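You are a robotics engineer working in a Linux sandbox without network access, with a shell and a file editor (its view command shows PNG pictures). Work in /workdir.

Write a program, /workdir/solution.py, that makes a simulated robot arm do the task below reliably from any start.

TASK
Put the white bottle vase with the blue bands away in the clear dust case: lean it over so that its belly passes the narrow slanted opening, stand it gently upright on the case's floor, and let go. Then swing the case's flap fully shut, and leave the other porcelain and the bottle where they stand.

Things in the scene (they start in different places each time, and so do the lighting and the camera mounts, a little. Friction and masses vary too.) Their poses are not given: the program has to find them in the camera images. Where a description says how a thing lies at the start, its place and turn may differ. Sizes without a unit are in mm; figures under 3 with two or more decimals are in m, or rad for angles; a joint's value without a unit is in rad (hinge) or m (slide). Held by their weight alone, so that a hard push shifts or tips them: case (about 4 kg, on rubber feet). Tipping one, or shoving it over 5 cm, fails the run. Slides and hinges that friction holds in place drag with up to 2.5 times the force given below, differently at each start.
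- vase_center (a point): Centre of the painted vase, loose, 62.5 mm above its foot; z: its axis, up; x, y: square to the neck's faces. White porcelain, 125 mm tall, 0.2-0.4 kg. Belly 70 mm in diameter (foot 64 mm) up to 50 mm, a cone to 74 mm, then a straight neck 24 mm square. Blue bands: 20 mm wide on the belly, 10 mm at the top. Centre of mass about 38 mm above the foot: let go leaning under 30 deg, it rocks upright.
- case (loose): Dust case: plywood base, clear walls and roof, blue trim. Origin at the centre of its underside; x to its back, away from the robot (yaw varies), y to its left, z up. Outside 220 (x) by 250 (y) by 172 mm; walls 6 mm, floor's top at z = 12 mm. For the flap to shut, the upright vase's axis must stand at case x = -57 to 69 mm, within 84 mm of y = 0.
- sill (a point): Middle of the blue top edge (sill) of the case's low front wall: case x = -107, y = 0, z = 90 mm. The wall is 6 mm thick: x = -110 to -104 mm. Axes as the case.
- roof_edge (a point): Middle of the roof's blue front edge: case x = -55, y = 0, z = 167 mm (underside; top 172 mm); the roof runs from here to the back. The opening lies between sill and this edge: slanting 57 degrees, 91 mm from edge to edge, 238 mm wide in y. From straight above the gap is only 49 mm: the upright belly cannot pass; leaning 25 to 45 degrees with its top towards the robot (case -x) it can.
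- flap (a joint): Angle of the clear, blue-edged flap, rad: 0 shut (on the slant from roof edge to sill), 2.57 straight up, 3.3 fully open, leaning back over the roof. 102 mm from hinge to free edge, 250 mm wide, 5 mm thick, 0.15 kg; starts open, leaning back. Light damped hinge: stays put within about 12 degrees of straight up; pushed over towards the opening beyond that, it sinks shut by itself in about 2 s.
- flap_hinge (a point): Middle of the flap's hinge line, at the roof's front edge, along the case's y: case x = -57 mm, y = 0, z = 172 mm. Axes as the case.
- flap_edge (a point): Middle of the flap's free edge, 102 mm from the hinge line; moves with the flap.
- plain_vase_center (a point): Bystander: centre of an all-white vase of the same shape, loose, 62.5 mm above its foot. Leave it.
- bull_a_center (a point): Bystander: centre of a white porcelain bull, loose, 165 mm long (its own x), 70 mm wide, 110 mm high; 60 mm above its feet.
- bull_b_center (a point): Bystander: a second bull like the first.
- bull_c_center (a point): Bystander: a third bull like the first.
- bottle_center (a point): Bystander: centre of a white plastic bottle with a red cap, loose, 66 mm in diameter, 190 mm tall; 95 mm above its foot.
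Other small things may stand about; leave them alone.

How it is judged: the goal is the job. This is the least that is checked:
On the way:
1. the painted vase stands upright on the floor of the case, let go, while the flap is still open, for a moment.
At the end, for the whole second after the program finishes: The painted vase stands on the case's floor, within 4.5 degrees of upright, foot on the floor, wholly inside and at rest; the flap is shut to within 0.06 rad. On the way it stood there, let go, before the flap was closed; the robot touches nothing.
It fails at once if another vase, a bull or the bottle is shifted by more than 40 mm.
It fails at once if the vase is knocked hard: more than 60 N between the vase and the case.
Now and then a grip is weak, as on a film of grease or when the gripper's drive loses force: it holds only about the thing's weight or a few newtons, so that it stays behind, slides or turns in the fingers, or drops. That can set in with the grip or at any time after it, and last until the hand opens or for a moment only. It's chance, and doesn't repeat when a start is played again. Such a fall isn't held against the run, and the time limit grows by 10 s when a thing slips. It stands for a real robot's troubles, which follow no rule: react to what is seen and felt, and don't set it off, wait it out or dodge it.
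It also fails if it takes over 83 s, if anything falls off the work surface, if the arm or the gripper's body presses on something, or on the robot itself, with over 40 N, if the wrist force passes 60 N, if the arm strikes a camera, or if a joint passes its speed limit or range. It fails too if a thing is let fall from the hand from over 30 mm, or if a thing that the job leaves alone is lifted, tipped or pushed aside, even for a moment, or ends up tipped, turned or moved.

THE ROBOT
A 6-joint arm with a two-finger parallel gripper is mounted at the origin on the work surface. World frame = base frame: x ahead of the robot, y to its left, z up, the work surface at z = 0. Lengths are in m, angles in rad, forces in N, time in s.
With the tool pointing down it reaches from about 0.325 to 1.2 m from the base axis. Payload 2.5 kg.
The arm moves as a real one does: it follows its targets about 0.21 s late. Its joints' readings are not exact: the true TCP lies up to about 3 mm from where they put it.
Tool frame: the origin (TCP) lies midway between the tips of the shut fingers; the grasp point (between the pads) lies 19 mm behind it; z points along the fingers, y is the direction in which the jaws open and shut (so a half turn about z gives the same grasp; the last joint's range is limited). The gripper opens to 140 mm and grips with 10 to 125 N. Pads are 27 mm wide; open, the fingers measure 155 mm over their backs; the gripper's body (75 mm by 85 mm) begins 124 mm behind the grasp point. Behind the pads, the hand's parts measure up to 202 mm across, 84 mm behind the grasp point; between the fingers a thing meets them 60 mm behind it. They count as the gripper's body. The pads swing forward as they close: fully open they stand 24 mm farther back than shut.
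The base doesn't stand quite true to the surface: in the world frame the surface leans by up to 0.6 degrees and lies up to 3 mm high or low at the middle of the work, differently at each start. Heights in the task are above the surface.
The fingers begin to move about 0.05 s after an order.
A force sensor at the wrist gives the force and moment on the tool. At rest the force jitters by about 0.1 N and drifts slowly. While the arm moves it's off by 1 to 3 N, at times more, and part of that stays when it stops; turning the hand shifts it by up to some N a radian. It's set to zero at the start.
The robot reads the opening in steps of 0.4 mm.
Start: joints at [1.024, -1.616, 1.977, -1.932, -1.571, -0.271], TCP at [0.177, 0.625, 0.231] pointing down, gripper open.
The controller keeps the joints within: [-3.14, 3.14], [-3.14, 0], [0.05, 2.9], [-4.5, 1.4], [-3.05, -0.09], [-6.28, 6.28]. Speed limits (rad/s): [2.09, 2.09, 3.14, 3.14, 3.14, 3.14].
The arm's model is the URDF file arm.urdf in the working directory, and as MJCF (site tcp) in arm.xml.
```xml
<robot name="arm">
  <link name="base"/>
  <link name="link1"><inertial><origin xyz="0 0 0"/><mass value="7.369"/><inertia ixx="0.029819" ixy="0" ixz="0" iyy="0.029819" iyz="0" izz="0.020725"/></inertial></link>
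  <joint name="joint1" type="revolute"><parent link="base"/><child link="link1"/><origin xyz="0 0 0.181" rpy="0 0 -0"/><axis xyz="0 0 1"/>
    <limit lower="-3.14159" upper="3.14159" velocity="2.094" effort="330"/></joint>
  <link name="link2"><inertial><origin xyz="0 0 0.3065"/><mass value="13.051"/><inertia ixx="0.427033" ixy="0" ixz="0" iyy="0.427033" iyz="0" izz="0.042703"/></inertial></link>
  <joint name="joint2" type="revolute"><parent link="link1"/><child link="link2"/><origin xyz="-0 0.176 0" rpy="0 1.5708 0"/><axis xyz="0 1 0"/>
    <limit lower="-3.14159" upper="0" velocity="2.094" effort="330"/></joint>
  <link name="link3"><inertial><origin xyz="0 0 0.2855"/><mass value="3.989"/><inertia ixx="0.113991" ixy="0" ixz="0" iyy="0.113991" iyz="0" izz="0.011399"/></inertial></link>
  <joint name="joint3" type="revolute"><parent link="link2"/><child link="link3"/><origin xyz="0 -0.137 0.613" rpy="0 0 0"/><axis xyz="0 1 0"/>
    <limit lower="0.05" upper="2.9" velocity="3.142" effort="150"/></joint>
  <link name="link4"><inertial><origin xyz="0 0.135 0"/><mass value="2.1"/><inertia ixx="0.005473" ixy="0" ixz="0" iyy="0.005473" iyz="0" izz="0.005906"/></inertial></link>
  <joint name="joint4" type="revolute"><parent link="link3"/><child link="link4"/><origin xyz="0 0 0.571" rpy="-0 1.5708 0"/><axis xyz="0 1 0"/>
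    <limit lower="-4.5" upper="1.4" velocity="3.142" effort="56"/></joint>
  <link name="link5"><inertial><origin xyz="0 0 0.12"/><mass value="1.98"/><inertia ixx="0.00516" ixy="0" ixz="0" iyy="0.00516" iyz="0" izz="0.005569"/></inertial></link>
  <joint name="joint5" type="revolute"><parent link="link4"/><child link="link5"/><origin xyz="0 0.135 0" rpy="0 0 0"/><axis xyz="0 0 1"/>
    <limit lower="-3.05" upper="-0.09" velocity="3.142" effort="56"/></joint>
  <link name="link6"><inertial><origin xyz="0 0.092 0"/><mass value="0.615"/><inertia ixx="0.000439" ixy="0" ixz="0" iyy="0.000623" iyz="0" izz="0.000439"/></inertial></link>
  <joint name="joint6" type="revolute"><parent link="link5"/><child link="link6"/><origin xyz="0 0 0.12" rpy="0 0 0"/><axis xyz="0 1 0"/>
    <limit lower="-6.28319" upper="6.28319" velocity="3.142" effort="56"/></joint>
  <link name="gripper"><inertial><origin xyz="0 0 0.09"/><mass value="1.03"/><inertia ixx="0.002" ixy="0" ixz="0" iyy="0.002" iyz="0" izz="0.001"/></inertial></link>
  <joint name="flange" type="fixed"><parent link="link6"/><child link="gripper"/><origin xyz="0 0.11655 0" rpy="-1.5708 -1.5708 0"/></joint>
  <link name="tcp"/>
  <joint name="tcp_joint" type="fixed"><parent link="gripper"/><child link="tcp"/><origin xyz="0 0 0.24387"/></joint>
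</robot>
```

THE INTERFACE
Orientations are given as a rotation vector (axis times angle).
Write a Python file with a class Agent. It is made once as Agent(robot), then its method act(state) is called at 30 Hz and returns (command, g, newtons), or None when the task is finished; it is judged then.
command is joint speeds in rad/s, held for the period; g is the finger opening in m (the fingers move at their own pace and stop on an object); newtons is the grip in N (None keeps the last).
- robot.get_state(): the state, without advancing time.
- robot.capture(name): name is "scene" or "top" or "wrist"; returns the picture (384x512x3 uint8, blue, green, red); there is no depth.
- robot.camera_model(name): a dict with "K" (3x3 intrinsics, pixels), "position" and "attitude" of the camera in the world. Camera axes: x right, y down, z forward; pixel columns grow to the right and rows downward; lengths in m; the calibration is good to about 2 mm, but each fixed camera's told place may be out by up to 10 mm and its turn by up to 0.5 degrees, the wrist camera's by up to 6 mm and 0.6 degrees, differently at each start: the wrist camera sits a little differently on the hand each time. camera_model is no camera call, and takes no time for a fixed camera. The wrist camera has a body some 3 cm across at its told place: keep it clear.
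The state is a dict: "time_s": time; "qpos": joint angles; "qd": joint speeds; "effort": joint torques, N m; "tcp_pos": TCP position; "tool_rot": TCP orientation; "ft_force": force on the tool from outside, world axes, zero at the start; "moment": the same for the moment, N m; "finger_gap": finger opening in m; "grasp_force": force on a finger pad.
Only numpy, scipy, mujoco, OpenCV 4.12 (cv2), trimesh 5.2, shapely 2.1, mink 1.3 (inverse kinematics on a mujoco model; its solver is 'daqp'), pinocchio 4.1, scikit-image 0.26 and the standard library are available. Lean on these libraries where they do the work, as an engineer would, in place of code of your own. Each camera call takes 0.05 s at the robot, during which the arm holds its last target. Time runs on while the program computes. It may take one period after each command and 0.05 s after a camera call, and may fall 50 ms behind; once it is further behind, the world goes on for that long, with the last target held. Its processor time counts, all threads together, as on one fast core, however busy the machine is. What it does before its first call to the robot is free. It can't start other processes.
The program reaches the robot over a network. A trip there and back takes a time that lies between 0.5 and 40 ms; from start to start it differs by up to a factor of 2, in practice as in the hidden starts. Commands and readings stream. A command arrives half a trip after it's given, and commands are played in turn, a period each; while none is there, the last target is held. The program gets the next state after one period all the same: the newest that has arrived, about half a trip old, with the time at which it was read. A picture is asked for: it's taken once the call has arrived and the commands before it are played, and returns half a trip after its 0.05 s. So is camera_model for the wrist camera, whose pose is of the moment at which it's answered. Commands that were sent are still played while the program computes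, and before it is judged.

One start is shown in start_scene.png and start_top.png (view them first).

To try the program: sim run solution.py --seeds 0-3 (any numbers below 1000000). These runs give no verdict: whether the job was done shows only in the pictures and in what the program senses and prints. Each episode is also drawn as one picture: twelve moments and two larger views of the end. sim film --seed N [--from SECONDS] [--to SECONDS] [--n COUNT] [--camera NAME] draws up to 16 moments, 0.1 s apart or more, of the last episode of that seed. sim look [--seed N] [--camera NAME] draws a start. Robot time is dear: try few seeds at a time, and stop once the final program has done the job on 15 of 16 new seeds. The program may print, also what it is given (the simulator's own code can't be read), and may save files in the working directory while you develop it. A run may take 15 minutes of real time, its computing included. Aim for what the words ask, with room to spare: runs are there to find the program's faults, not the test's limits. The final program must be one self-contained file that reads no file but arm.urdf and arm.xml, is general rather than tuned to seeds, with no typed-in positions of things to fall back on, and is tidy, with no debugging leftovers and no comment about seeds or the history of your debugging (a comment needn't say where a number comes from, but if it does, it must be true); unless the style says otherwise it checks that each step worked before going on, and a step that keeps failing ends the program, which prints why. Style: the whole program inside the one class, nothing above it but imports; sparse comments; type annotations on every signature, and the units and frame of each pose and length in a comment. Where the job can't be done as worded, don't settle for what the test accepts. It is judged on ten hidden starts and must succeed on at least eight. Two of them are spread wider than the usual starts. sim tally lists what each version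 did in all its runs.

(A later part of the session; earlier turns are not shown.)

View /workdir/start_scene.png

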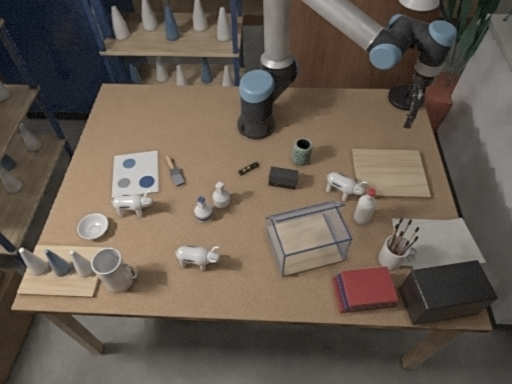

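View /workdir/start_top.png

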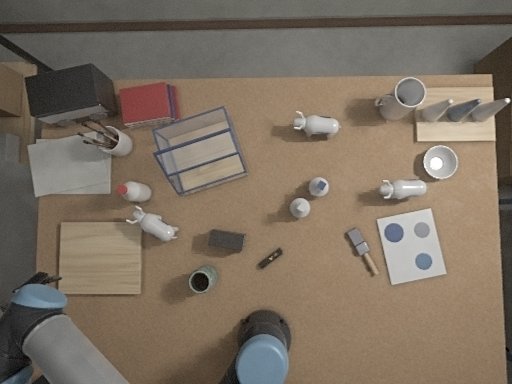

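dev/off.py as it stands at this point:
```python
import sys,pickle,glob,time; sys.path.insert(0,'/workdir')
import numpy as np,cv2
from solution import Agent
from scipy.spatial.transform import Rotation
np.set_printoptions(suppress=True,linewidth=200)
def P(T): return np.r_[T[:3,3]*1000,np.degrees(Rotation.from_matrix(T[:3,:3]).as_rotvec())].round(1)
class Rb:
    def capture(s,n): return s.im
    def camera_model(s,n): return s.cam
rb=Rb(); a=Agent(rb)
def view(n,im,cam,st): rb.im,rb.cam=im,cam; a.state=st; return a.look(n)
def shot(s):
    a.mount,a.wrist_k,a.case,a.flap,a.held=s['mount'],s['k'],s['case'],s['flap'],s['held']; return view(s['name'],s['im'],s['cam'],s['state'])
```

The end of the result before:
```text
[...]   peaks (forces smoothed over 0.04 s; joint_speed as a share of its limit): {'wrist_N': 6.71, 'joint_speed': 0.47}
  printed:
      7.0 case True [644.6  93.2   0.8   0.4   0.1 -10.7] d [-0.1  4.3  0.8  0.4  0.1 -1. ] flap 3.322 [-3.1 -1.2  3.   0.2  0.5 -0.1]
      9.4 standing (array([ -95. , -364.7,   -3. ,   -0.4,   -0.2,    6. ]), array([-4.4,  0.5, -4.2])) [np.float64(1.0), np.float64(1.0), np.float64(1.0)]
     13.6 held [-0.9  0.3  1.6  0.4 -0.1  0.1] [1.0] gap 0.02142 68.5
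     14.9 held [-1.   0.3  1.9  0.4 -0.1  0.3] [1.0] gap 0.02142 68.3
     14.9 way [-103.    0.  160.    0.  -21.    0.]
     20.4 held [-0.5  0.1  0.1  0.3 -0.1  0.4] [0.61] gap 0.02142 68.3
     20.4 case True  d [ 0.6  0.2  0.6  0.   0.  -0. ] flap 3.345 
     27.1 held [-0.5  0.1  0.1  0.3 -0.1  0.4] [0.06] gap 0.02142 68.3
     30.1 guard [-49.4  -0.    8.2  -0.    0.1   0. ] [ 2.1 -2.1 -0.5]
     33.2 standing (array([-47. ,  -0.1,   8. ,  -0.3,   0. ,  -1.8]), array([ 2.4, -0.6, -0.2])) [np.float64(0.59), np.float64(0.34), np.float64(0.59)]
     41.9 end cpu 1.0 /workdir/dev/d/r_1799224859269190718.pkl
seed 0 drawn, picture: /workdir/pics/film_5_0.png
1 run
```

```bash
cd /workdir; cat > dev/show.py <<'E'
from off import *
f=sys.argv[1] if len(sys.argv)>1 and sys.argv[1]!='-' else sorted(glob.glob('dev/d/r_*'))[-1]
r=pickle.load(open(f,'rb')); ims=[]; k=float(sys.argv[3]) if len(sys.argv)>3 else 1.25
S=r['shots']; idx=eval(sys.argv[2]) if len(sys.argv)>2 else range(len(S))
for i in idx:
    s=S[i]; v=shot(s); im=cv2.resize(s['im'],None,fx=k,fy=k,interpolation=cv2.INTER_CUBIC)
    for c in cv2.findContours(cv2.resize((v.free<.5).astype(np.uint8),None,fx=k,fy=k),cv2.RETR_LIST,cv2.CHAIN_APPROX_SIMPLE)[0]: cv2.polylines(im,[c],True,(0,160,160),1)
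    if s['fits']:
        T=max(s['fits'],key=lambda f:f[1])[0]; p=a.match_vase(v,T,3)
        cap=np.array([(x,y,z) for x in(-.012,.012) for y in(-.012,.012) for z in(.115,.125)])
        for so in(cap,a.belly_points()): cv2.polylines(im,[cv2.convexHull(np.int32(((a.project(v,a.apply(T,so))+.5)*k-.5)*16))],True,(0,255,0),1,cv2.LINE_AA,4)
        for u in (p[1]+.5)*k-.5: cv2.circle(im,tuple(np.int32(u)),1,(0,0,255),-1)
    cv2.putText(im,f"{i} t={s['state']['time_s']:.1f}",(5,20),0,.7,(0,255,255),2); ims.append(im)
n=max(1,int(2000//(512*k)))
while len(ims)%n: ims.append(ims[0]*0)
cv2.imwrite('m.png',np.vstack([np.hstack(ims[i:i+n]) for i in range(0,len(ims),n)]))
E
cat > dev/lg.py <<'E'
import sys,pickle,glob,numpy as np
np.set_printoptions(suppress=True,linewidth=200)
f=sys.argv[1] if sys.argv[1]!='-' else sorted(glob.glob('dev/d/r_*'))[-1]
L=pickle.load(open(f,'rb'))['log']; t0,t1,n=map(float,sys.argv[2:5])
for l in L[(L[:,0]>t0)&(L[:,0]<t1)][::int(n)]: print(f'{l[0]:.2f}',(l[1:4]*1000).round(1),'F',l[7:10].round(1),'M',l[10:13].round(3),round(l[13]*1000,1),round(l[14]))
E
python3 dev/show.py - 'range(2,13)'; python3 dev/lg.py - 12.3 15.3 5;echo; python3 dev/lg.py - 20 31.5 6
```

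View /workdir/m.png

View /workdir/pics/film_5_0.png

```text
12.33 [ 469.9 -246.3  101.3] F [ 1.6 -1.6  1.3] M [ 0.054  0.942 -0.033] 50.0 0
12.50 [ 475.1 -246.7   90.4] F [ 1.6 -1.4  0.6] M [ 0.051  0.936 -0.039] 50.0 0
12.67 [ 478.2 -246.8   83.8] F [ 1.3 -2.   0.5] M [ 0.052  0.949 -0.039] 50.0 0
12.83 [ 479.2 -246.9   81.8] F [ 1.5 -1.7  1. ] M [ 0.052  0.939 -0.038] 50.0 0
13.00 [ 479.4 -246.9   81.4] F [ 1.6 -2.   0.9] M [ 0.045  0.941 -0.04 ] 50.0 0
13.17 [ 479.5 -247.    81.3] F [ 1.6 -1.8  1. ] M [ 0.048  0.938 -0.037] 31.8 0
13.33 [ 479.7 -247.1   81.6] F [ 1.5 -1.4  4.7] M [0.404 0.308 0.065] 21.4 69
13.50 [ 479.7 -247.1   81.6] F [ 1.5 -1.4  4.8] M [0.41  0.317 0.066] 21.4 69
13.72 [ 479.7 -247.1   81.6] F [ 1.5 -1.4  4.8] M [0.421 0.314 0.07 ] 21.4 69
13.88 [ 479.7 -247.1   81.6] F [ 2.  -1.9  2.7] M [ 0.207  0.443 -0.019] 21.4 68
14.05 [ 479.3 -246.7   82.5] F [ 1.2 -1.6 -2.8] M [ 0.119  1.5   -0.026] 21.4 68
14.22 [ 479.4 -246.8   87.1] F [ 1.6 -1.9 -2.7] M [ 0.103  1.472 -0.035] 21.4 68
14.38 [ 479.5 -246.9   92.6] F [ 1.5 -2.2 -2.3] M [ 0.102  1.446 -0.036] 21.4 68
14.55 [ 479.5 -246.9   95.4] F [ 1.4 -1.9 -2.4] M [ 0.109  1.458 -0.035] 21.4 68
14.72 [ 479.5 -246.9   96.1] F [ 1.5 -2.  -2.6] M [ 0.105  1.472 -0.036] 21.4 68
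14.88 [ 479.5 -246.9   96.2] F [ 1.4 -2.  -2.7] M [ 0.102  1.466 -0.038] 21.4 68
15.10 [ 479.5 -246.9   96.3] F [ 1.6 -1.8 -2.7] M [ 0.104  1.467 -0.042] 21.4 68
15.27 [ 479.4 -246.8   98.8] F [ 1.5 -1.9 -3.6] M [ 0.112  1.542 -0.034] 21.4 68

20.03 [510.1 117.5 237.5] F [ 1.2 -1.9 -1.7] M [ 0.478  2.502 -0.047] 21.4 68
20.23 [510.1 117.5 237.5] F [ 1.2 -1.8 -1.7] M [ 0.481  2.503 -0.047] 21.4 68
20.49 [510.1 117.5 237.5] F [ 1.1 -1.8 -1.8] M [ 0.485  2.495 -0.043] 21.4 68
20.69 [510.1 117.5 237.6] F [ 1.4 -1.9 -1.9] M [ 0.478  2.536 -0.045] 21.4 68
20.89 [510.1 117.7 238.9] F [ 1.1 -2.2 -1.3] M [ 0.459  2.446 -0.047] 21.4 68
21.09 [511.1 117.5 234.5] F [ 1.5 -2.1 -1.8] M [ 0.481  2.566 -0.045] 21.4 68
21.29 [512.4 117.4 227.6] F [ 1.  -1.4 -1.9] M [ 0.506  2.647 -0.039] 21.4 68
21.49 [513.8 117.1 221. ] F [ 0.6 -1.9 -1.9] M [ 0.512  2.709 -0.045] 21.4 68
21.69 [515.6 116.9 214. ] F [ 0.6 -1.8 -1.4] M [ 0.531  2.772 -0.044] 21.4 68
21.89 [517.8 116.5 207.1] F [ 0.9 -2.3 -1.6] M [ 0.538  2.833 -0.055] 21.4 68
22.09 [520.3 116.  200.2] F [ 0.9 -2.1 -1.3] M [ 0.554  2.883 -0.051] 21.4 68
22.29 [523.5 115.5 193.2] F [ 0.7 -1.8 -1.5] M [ 0.57   2.925 -0.044] 21.4 68
22.49 [527.4 114.8 186. ] F [ 0.3 -1.9 -1.7] M [ 0.58   2.98  -0.046] 21.4 68
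22.69 [532.2 113.9 178.8] F [ 0.7 -2.  -1.2] M [ 0.575  2.98  -0.041] 21.4 68
22.89 [537.  113.1 171.5] F [ 1.1 -1.3 -1.5] M [ 0.576  2.972 -0.042] 21.4 68
23.09 [541.9 112.2 164.3] F [ 0.5 -1.9 -1.4] M [ 0.566  2.947 -0.05 ] 21.4 68
23.29 [546.5 111.2 154.8] F [ 0.7 -1.7 -1.6] M [ 0.585  3.008 -0.044] 21.4 68
23.49 [553.4 110.  150.6] F [ 0.8 -1.4 -1.5] M [ 0.574  2.94  -0.042] 21.4 68
23.69 [559.6 108.9 147.1] F [-0.3 -2.1 -1.2] M [ 0.552  2.888 -0.049] 21.4 68
23.89 [564.3 108.1 139.7] F [ 1.  -1.9 -1.8] M [ 0.555  2.867 -0.049] 21.4 68
24.09 [567.4 107.5 134.1] F [ 0.8 -1.8 -1.9] M [ 0.54   2.798 -0.054] 21.4 68
24.29 [569.6 107.1 130.3] F [ 1.1 -2.1 -1.8] M [ 0.516  2.709 -0.052] 21.4 68
24.49 [572.2 106.7 126.9] F [ 0.7 -2.1 -1.8] M [ 0.498  2.609 -0.035] 21.4 68
24.69 [575.  106.1 123.7] F [ 0.7 -1.7 -1.8] M [ 0.476  2.516 -0.041] 21.4 68
24.89 [577.8 105.6 120.5] F [ 1.  -1.8 -2.1] M [ 0.446  2.419 -0.041] 21.4 68
25.09 [580.3 105.2 117.7] F [ 1.2 -1.7 -2.3] M [ 0.431  2.307 -0.044] 21.4 68
25.29 [582.3 104.8 115.4] F [ 1.3 -2.  -1.8] M [ 0.404  2.181 -0.041] 21.4 68
25.49 [584.  104.5 113. ] F [ 1.6 -1.7 -1.9] M [ 0.381  2.058 -0.045] 21.4 68
25.69 [585.6 104.2 111. ] F [ 0.8 -2.  -1.9] M [ 0.355  1.93  -0.036] 21.4 68
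25.89 [587.2 103.9 109. ] F [ 1.2 -1.8 -2.3] M [ 0.321  1.812 -0.039] 21.4 68
26.09 [589.1 103.6 107.1] F [ 1.3 -2.3 -2.2] M [ 0.286  1.674 -0.042] 21.4 68
26.29 [591.1 103.2 105.8] F [ 1.4 -1.9 -2.6] M [ 0.263  1.523 -0.035] 21.4 68
26.49 [592.5 102.9 105.3] F [ 1.6 -2.1 -2.1] M [ 0.242  1.433 -0.046] 21.4 68
26.69 [592.7 102.9 105. ] F [ 1.3 -2.  -2.5] M [ 0.238  1.43  -0.034] 21.4 68
26.89 [592.7 102.9 105. ] F [ 1.3 -2.1 -2.5] M [ 0.239  1.424 -0.036] 21.4 68
27.14 [592.7 102.9 105. ] F [ 1.3 -2.3 -2.6] M [ 0.24   1.425 -0.037] 21.4 68
27.34 [592.7 102.9 105. ] F [ 1.4 -2.2 -2.5] M [ 0.237  1.428 -0.041] 21.4 68
27.54 [592.7 102.9 105. ] F [ 1.4 -2.2 -2.6] M [ 0.238  1.424 -0.039] 21.4 68
27.74 [592.7 102.9 105. ] F [ 1.3 -2.2 -2.6] M [ 0.239  1.427 -0.031] 21.4 68
27.94 [592.7 102.9 104.9] F [ 1.3 -2.3 -2.5] M [ 0.233  1.423 -0.035] 21.4 68
28.14 [592.8 102.9 104.5] F [ 1.5 -1.9 -2.6] M [ 0.244  1.422 -0.034] 21.4 68
28.34 [592.8 102.9 103.5] F [ 1.3 -1.9 -2.3] M [ 0.24   1.421 -0.041] 21.4 68
28.54 [592.8 102.9 102.3] F [ 1.6 -2.2 -2.5] M [ 0.241  1.416 -0.042] 21.4 68
28.74 [592.8 102.9 101.1] F [ 1.4 -1.9 -2.4] M [ 0.25   1.415 -0.035] 21.4 68
28.94 [592.8 102.9 100. ] F [ 1.6 -1.9 -2.2] M [ 0.242  1.416 -0.04 ] 21.4 68
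29.14 [592.8 102.9  98.8] F [ 1.7 -2.2 -2.3] M [ 0.243  1.424 -0.043] 21.4 68
29.34 [592.8 102.9  97.6] F [ 1.5 -1.9 -2.3] M [ 0.242  1.422 -0.037] 21.4 68
29.54 [592.8 102.9  96.4] F [ 1.3 -1.8 -2.6] M [ 0.244  1.428 -0.036] 21.4 68
29.74 [593.  102.9  95.6] F [-0.2 -1.7  3.5] M [ 0.146  1.12  -0.064] 21.4 69
29.94 [592.8 102.9  95.6] F [ 2.2 -1.9 -0.6] M [ 0.16   0.79  -0.025] 21.4 68
30.14 [592.8 102.9  95.6] F [ 2.1 -2.  -0.5] M [ 0.155  0.821 -0.032] 21.4 68
30.34 [592.8 102.9  95.6] F [ 1.5 -1.9  0.9] M [ 0.14   0.916 -0.033] 50.0 0
30.54 [592.6 103.   95.9] F [ 1.6 -2.1  0.8] M [ 0.136  0.919 -0.041] 50.0 0
30.74 [590.1 103.4 101.4] F [ 1.2 -1.5  0.4] M [ 0.139  0.922 -0.035] 50.0 0
30.94 [583.9 104.6 115.4] F [ 1.3 -2.5  1.6] M [ 0.14   0.924 -0.045] 50.0 0
31.14 [576.3 106.1 132.5] F [ 1.3 -2.   1.1] M [ 0.137  0.906 -0.044] 50.0 0
31.34 [568.4 107.7 150.1] F [ 1.2 -2.2  1.1] M [ 0.138  0.915 -0.041] 50.0 0
```

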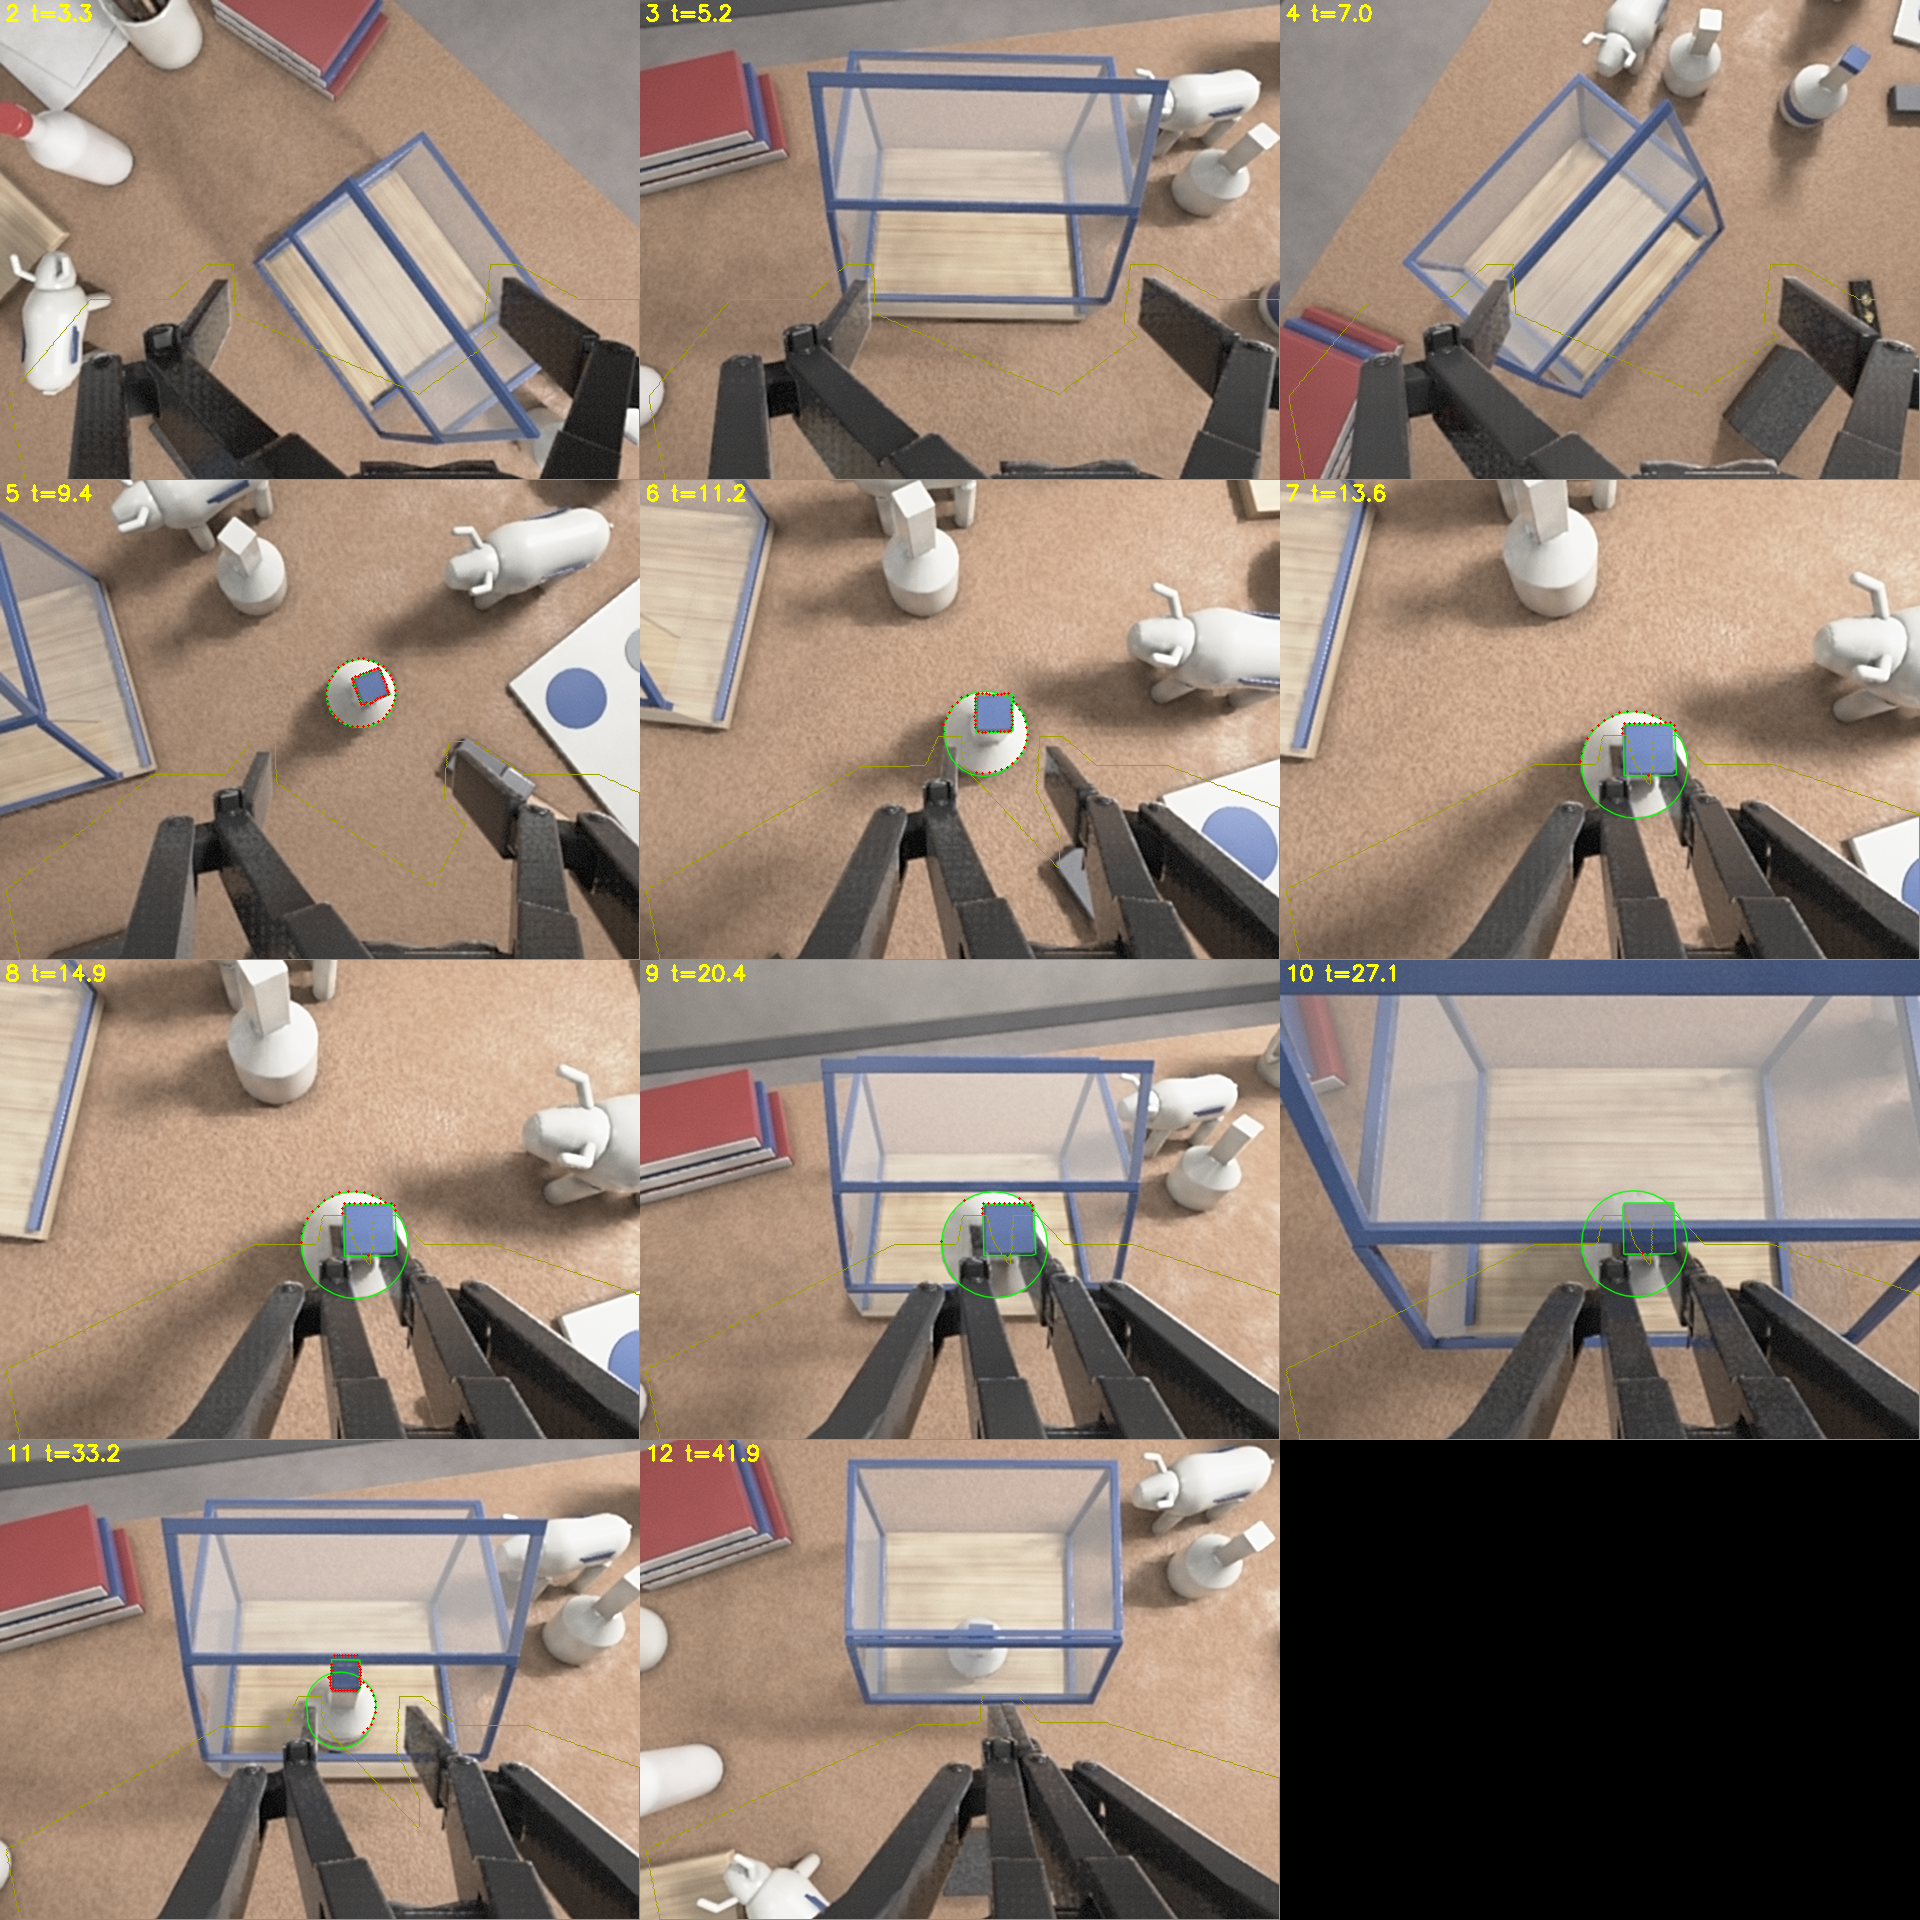

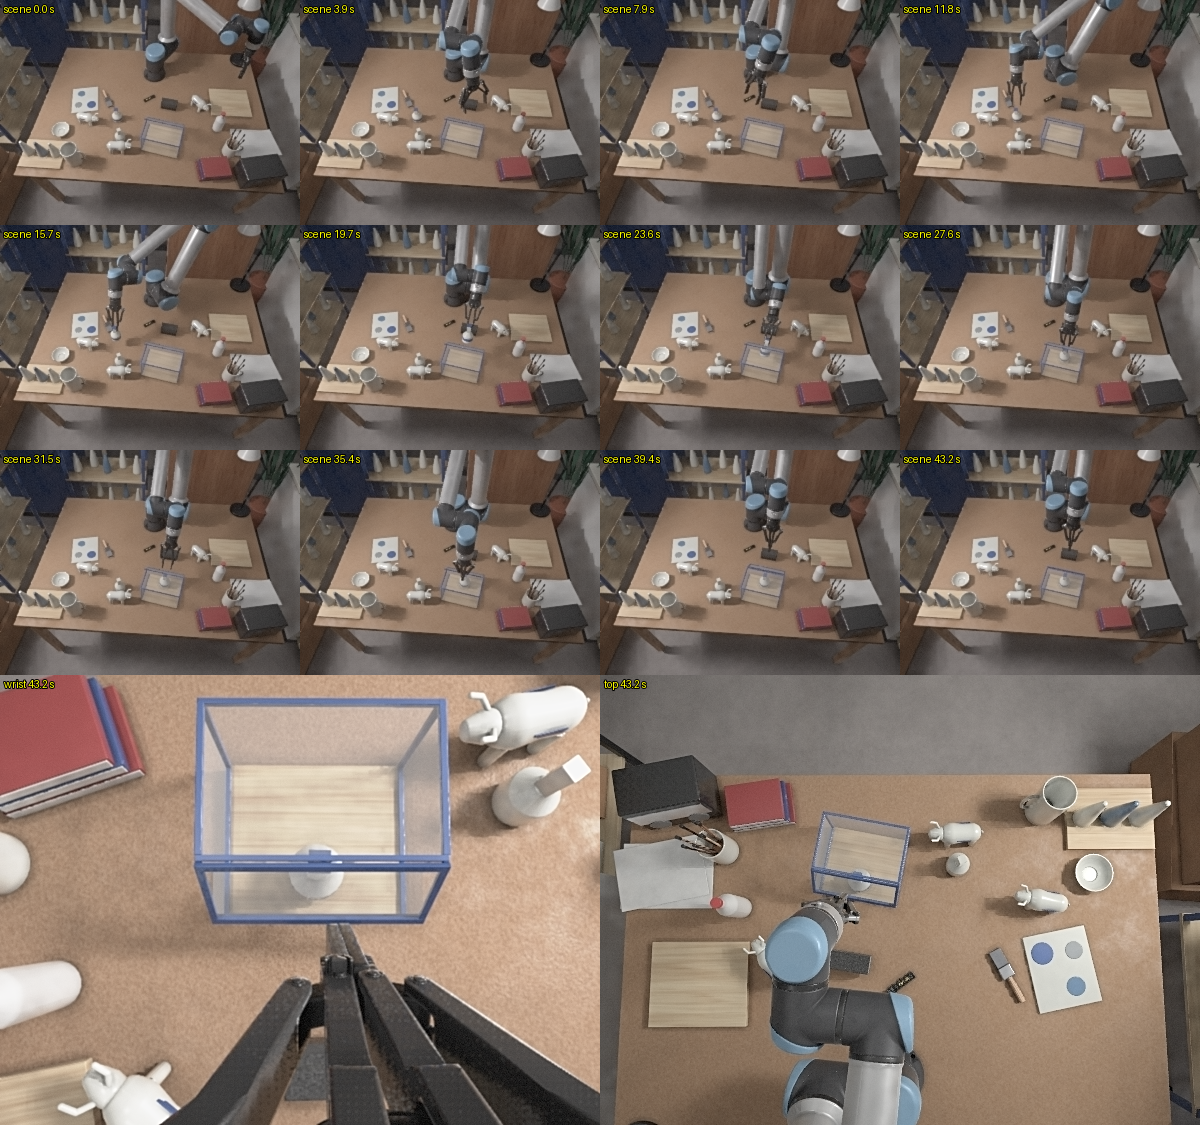

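```bash
cd /workdir; cat > dev/drop.py <<'E'
from off import *
import mujoco
from scipy.interpolate import PchipInterpolator as PI
pts=' '.join(map(str,a.belly_points().ravel()))
m=mujoco.MjModel.from_xml_string(f'''<mujoco><option timestep="0.002" cone="elliptic"/><default><geom friction="0.6 0.005 0.0002" solref="0.006 1"/></default><asset><mesh name="b" vertex="{pts}"/></asset><worldbody><geom type="plane" size="2 2 1"/>
<geom type="box" pos="-.107 0 .045" size=".003 .125 .045"/><geom type="box" pos=".107 0 .086" size=".003 .125 .086"/><geom type="box" pos=".0275 0 .1695" size=".0825 .125 .0025"/><geom type="box" pos="0 0 .006" size=".11 .125 .006"/><geom type="box" pos="-.023 0 .21" euler="0 -48 0" size=".051 .125 .0025"/>
<geom type="box" pos="0 .122 .086" size=".11 .003 .086"/><geom type="box" pos="0 -.122 .086" size=".11 .003 .086"/>
<body><freejoint/><inertial pos="0 0 .038" mass=".3" diaginertia=".00028 .00028 .00016"/><geom type="mesh" mesh="b"/><geom type="box" pos="0 0 .1" size=".012 .012 .025"/></body></worldbody></mujoco>''')
d=mujoco.MjData(m); rng=np.random.default_rng(0)
W=np.vstack([(-.2,.05,0,0),(-.2,.155,0,0),(-.16,.16,0,0),(-.13,.16,10,0),a.WAY_IN]); f=PI(np.arange(len(W)),W)
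for t in [0,1,2,2.5,3,3.5]+list(np.arange(4,10,.5)):
    x,z,l,_=f(t); out=[]
    for k in range(6):
        mujoco.mj_resetData(m,d); d.qpos[:3]=x,0,z; d.qpos[3:]=Rotation.from_rotvec(np.radians([rng.normal()*2,-l+rng.normal()*2,0])).as_quat(scalar_first=True); d.qvel[:]=rng.normal(size=6)*[.03,.05,.02,.3,.3,.3]
        mujoco.mj_step(m,d,2000); ax=d.xmat[1].reshape(3,3)[:,2]; out.append(f"({d.qpos[0]*1000:.0f},{d.qpos[2]*1000:.0f},{np.degrees(np.arccos(ax[2]))*np.sign(-ax[0]):.0f})")
    print(f'{x*1000:.0f},{z*1000:.0f},{l:.0f}:',*out)
E
python3 dev/drop.py
cat > dev/t4.py <<'E'
from off import *
r=pickle.load(open(sorted(glob.glob('dev/d/r_*'))[-1],'rb')); S=r['shots']
ims=[]
for i in(8,9,10,11):
    v=shot(S[i]); c=(slice(150,290),slice(220,350)); z=lambda x:cv2.resize(x[c],None,fx=3.8,fy=3.8,interpolation=cv2.INTER_CUBIC)
    ims.append(np.vstack([z(S[i]['im']),cv2.cvtColor(np.uint8(np.clip(128+z(v.blue)*500,0,255)),cv2.COLOR_GRAY2BGR)])); print(v.blue[178:200:2,283].round(2), v.blue[215,232:255:2].round(2))
cv2.imwrite('m.png',np.hstack(ims))
for i in(5,6,8):
    v=shot(S[i]); T=S[i]['fits'][0][0].copy(); T=a.pose(np.array([0,0,1])*.0042)@T; T=a.fit_vase(v,T,(.01,.01,1e-5,1e-4,1e-4,.1))[0]; p,u,n,_=a.match_vase(v,T,3); e=((u-a.project(v,a.apply(T,p)))*n).sum(1)*np.linalg.norm(a.apply(T,p)-v.camera[:3,3],axis=1)/.326
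    print(i,e[p[:,2]>.1].mean(),e[p[:,2]<.1].mean())
E
python3 dev/t4.py
```

View /workdir/m.png

```text
-200,50,0: (-198,-0,0) (-202,-0,0) (-199,-0,0) (-203,-0,0) (-199,-0,0) (-196,-0,-0)
-200,155,0: (-197,0,1) (-256,35,90) (-192,-0,-0) (-252,35,-90) (-202,-0,-0) (-230,35,90)
-160,160,0: (-167,-0,-0) (-175,1,-1) (-256,35,90) (-171,1,1) (-166,-0,-0) (-207,35,90)
-144,160,4: (-160,-0,-0) (-156,-0,0) (-161,1,-2) (-174,3,5) (-154,-0,-0) (-147,-0,0)
-130,160,10: (-190,35,90) (-142,35,90) (-160,35,90) (-136,35,90) (-153,35,90) (-162,35,90)
-116,160,16: (-260,35,90) (-280,35,90) (-154,35,90) (-320,35,90) (-294,35,90) (-252,35,90)
-103,160,21: (-132,35,90) (-138,35,90) (-163,35,90) (-332,35,90) (-137,35,90) (-117,35,90)
-92,148,26: (-94,88,-13) (-116,35,90) (-94,87,-14) (-83,88,-6) (-102,89,-18) (-101,89,-18)
-83,130,30: (-95,88,-15) (-79,88,-5) (-98,88,-17) (-80,88,-6) (-79,88,-5) (-86,87,-10)
-75,120,32: (-40,12,0) (56,47,-90) (69,41,67) (-45,12,0) (-37,12,0) (-38,12,-0)
-67,111,33: (-29,47,-90) (-36,12,-0) (-32,12,-0) (-38,12,0) (-30,47,-90) (-22,45,-82)
-60,100,33: (-52,12,0) (-23,47,-90) (-55,37,-53) (-4,47,-90) (-57,40,61) (-56,12,0)
-52,88,33: (-63,12,-0) (-60,12,0) (-60,12,0) (-63,12,-0) (-62,12,0) (-62,12,-0)
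-42,78,32: (-36,12,0) (-36,12,-0) (-40,12,0) (-41,12,0) (-41,12,-0) (-39,12,0)
-36,67,30: (-35,12,-0) (-28,12,0) (-35,12,0) (-33,12,0) (-32,12,0) (-33,12,-0)
-36,52,25: (-32,12,0) (-32,12,0) (-36,12,-0) (-35,12,-0) (-29,12,0) (-33,12,-0)
-37,38,18: (-34,12,-0) (-36,12,0) (-35,12,-0) (-34,12,0) (-36,12,-0) (-34,12,-0)
-41,29,12: (-38,12,0) (-40,12,-0) (-40,12,0) (-40,12,0) (-38,12,0) (-39,12,-0)
[-0.16 -0.16 -0.15 -0.11 -0.04 -0.02 -0.01  0.01  0.06  0.18  0.22] [-0.16 -0.16 -0.17 -0.17 -0.16 -0.1  -0.05 -0.04 -0.04 -0.04 -0.04 -0.04]
[ 0.14  0.21  0.2   0.11  0.01 -0.   -0.    0.01  0.05  0.17  0.22] [-0.13 -0.13 -0.13 -0.13 -0.12 -0.1  -0.06 -0.03 -0.03 -0.02 -0.02 -0.02]
[-0.07 -0.07 -0.07 -0.06 -0.04 -0.02 -0.02 -0.01  0.01  0.04  0.05] [0.21 0.22 0.22 0.22 0.22 0.22 0.22 0.23 0.22 0.23 0.23 0.23]
[0.18 0.16 0.2  0.23 0.23 0.23 0.23 0.23 0.23 0.2  0.15] [-0.13 -0.13 -0.12 -0.12 -0.11 -0.08 -0.05 -0.03 -0.02 -0.03 -0.03 -0.03]
5 -0.3305930959649559 -0.5637394280817375
6 -0.5042185632612701 -0.7100587433962045
8 -0.08220259225066417 -0.21136483581493945
```

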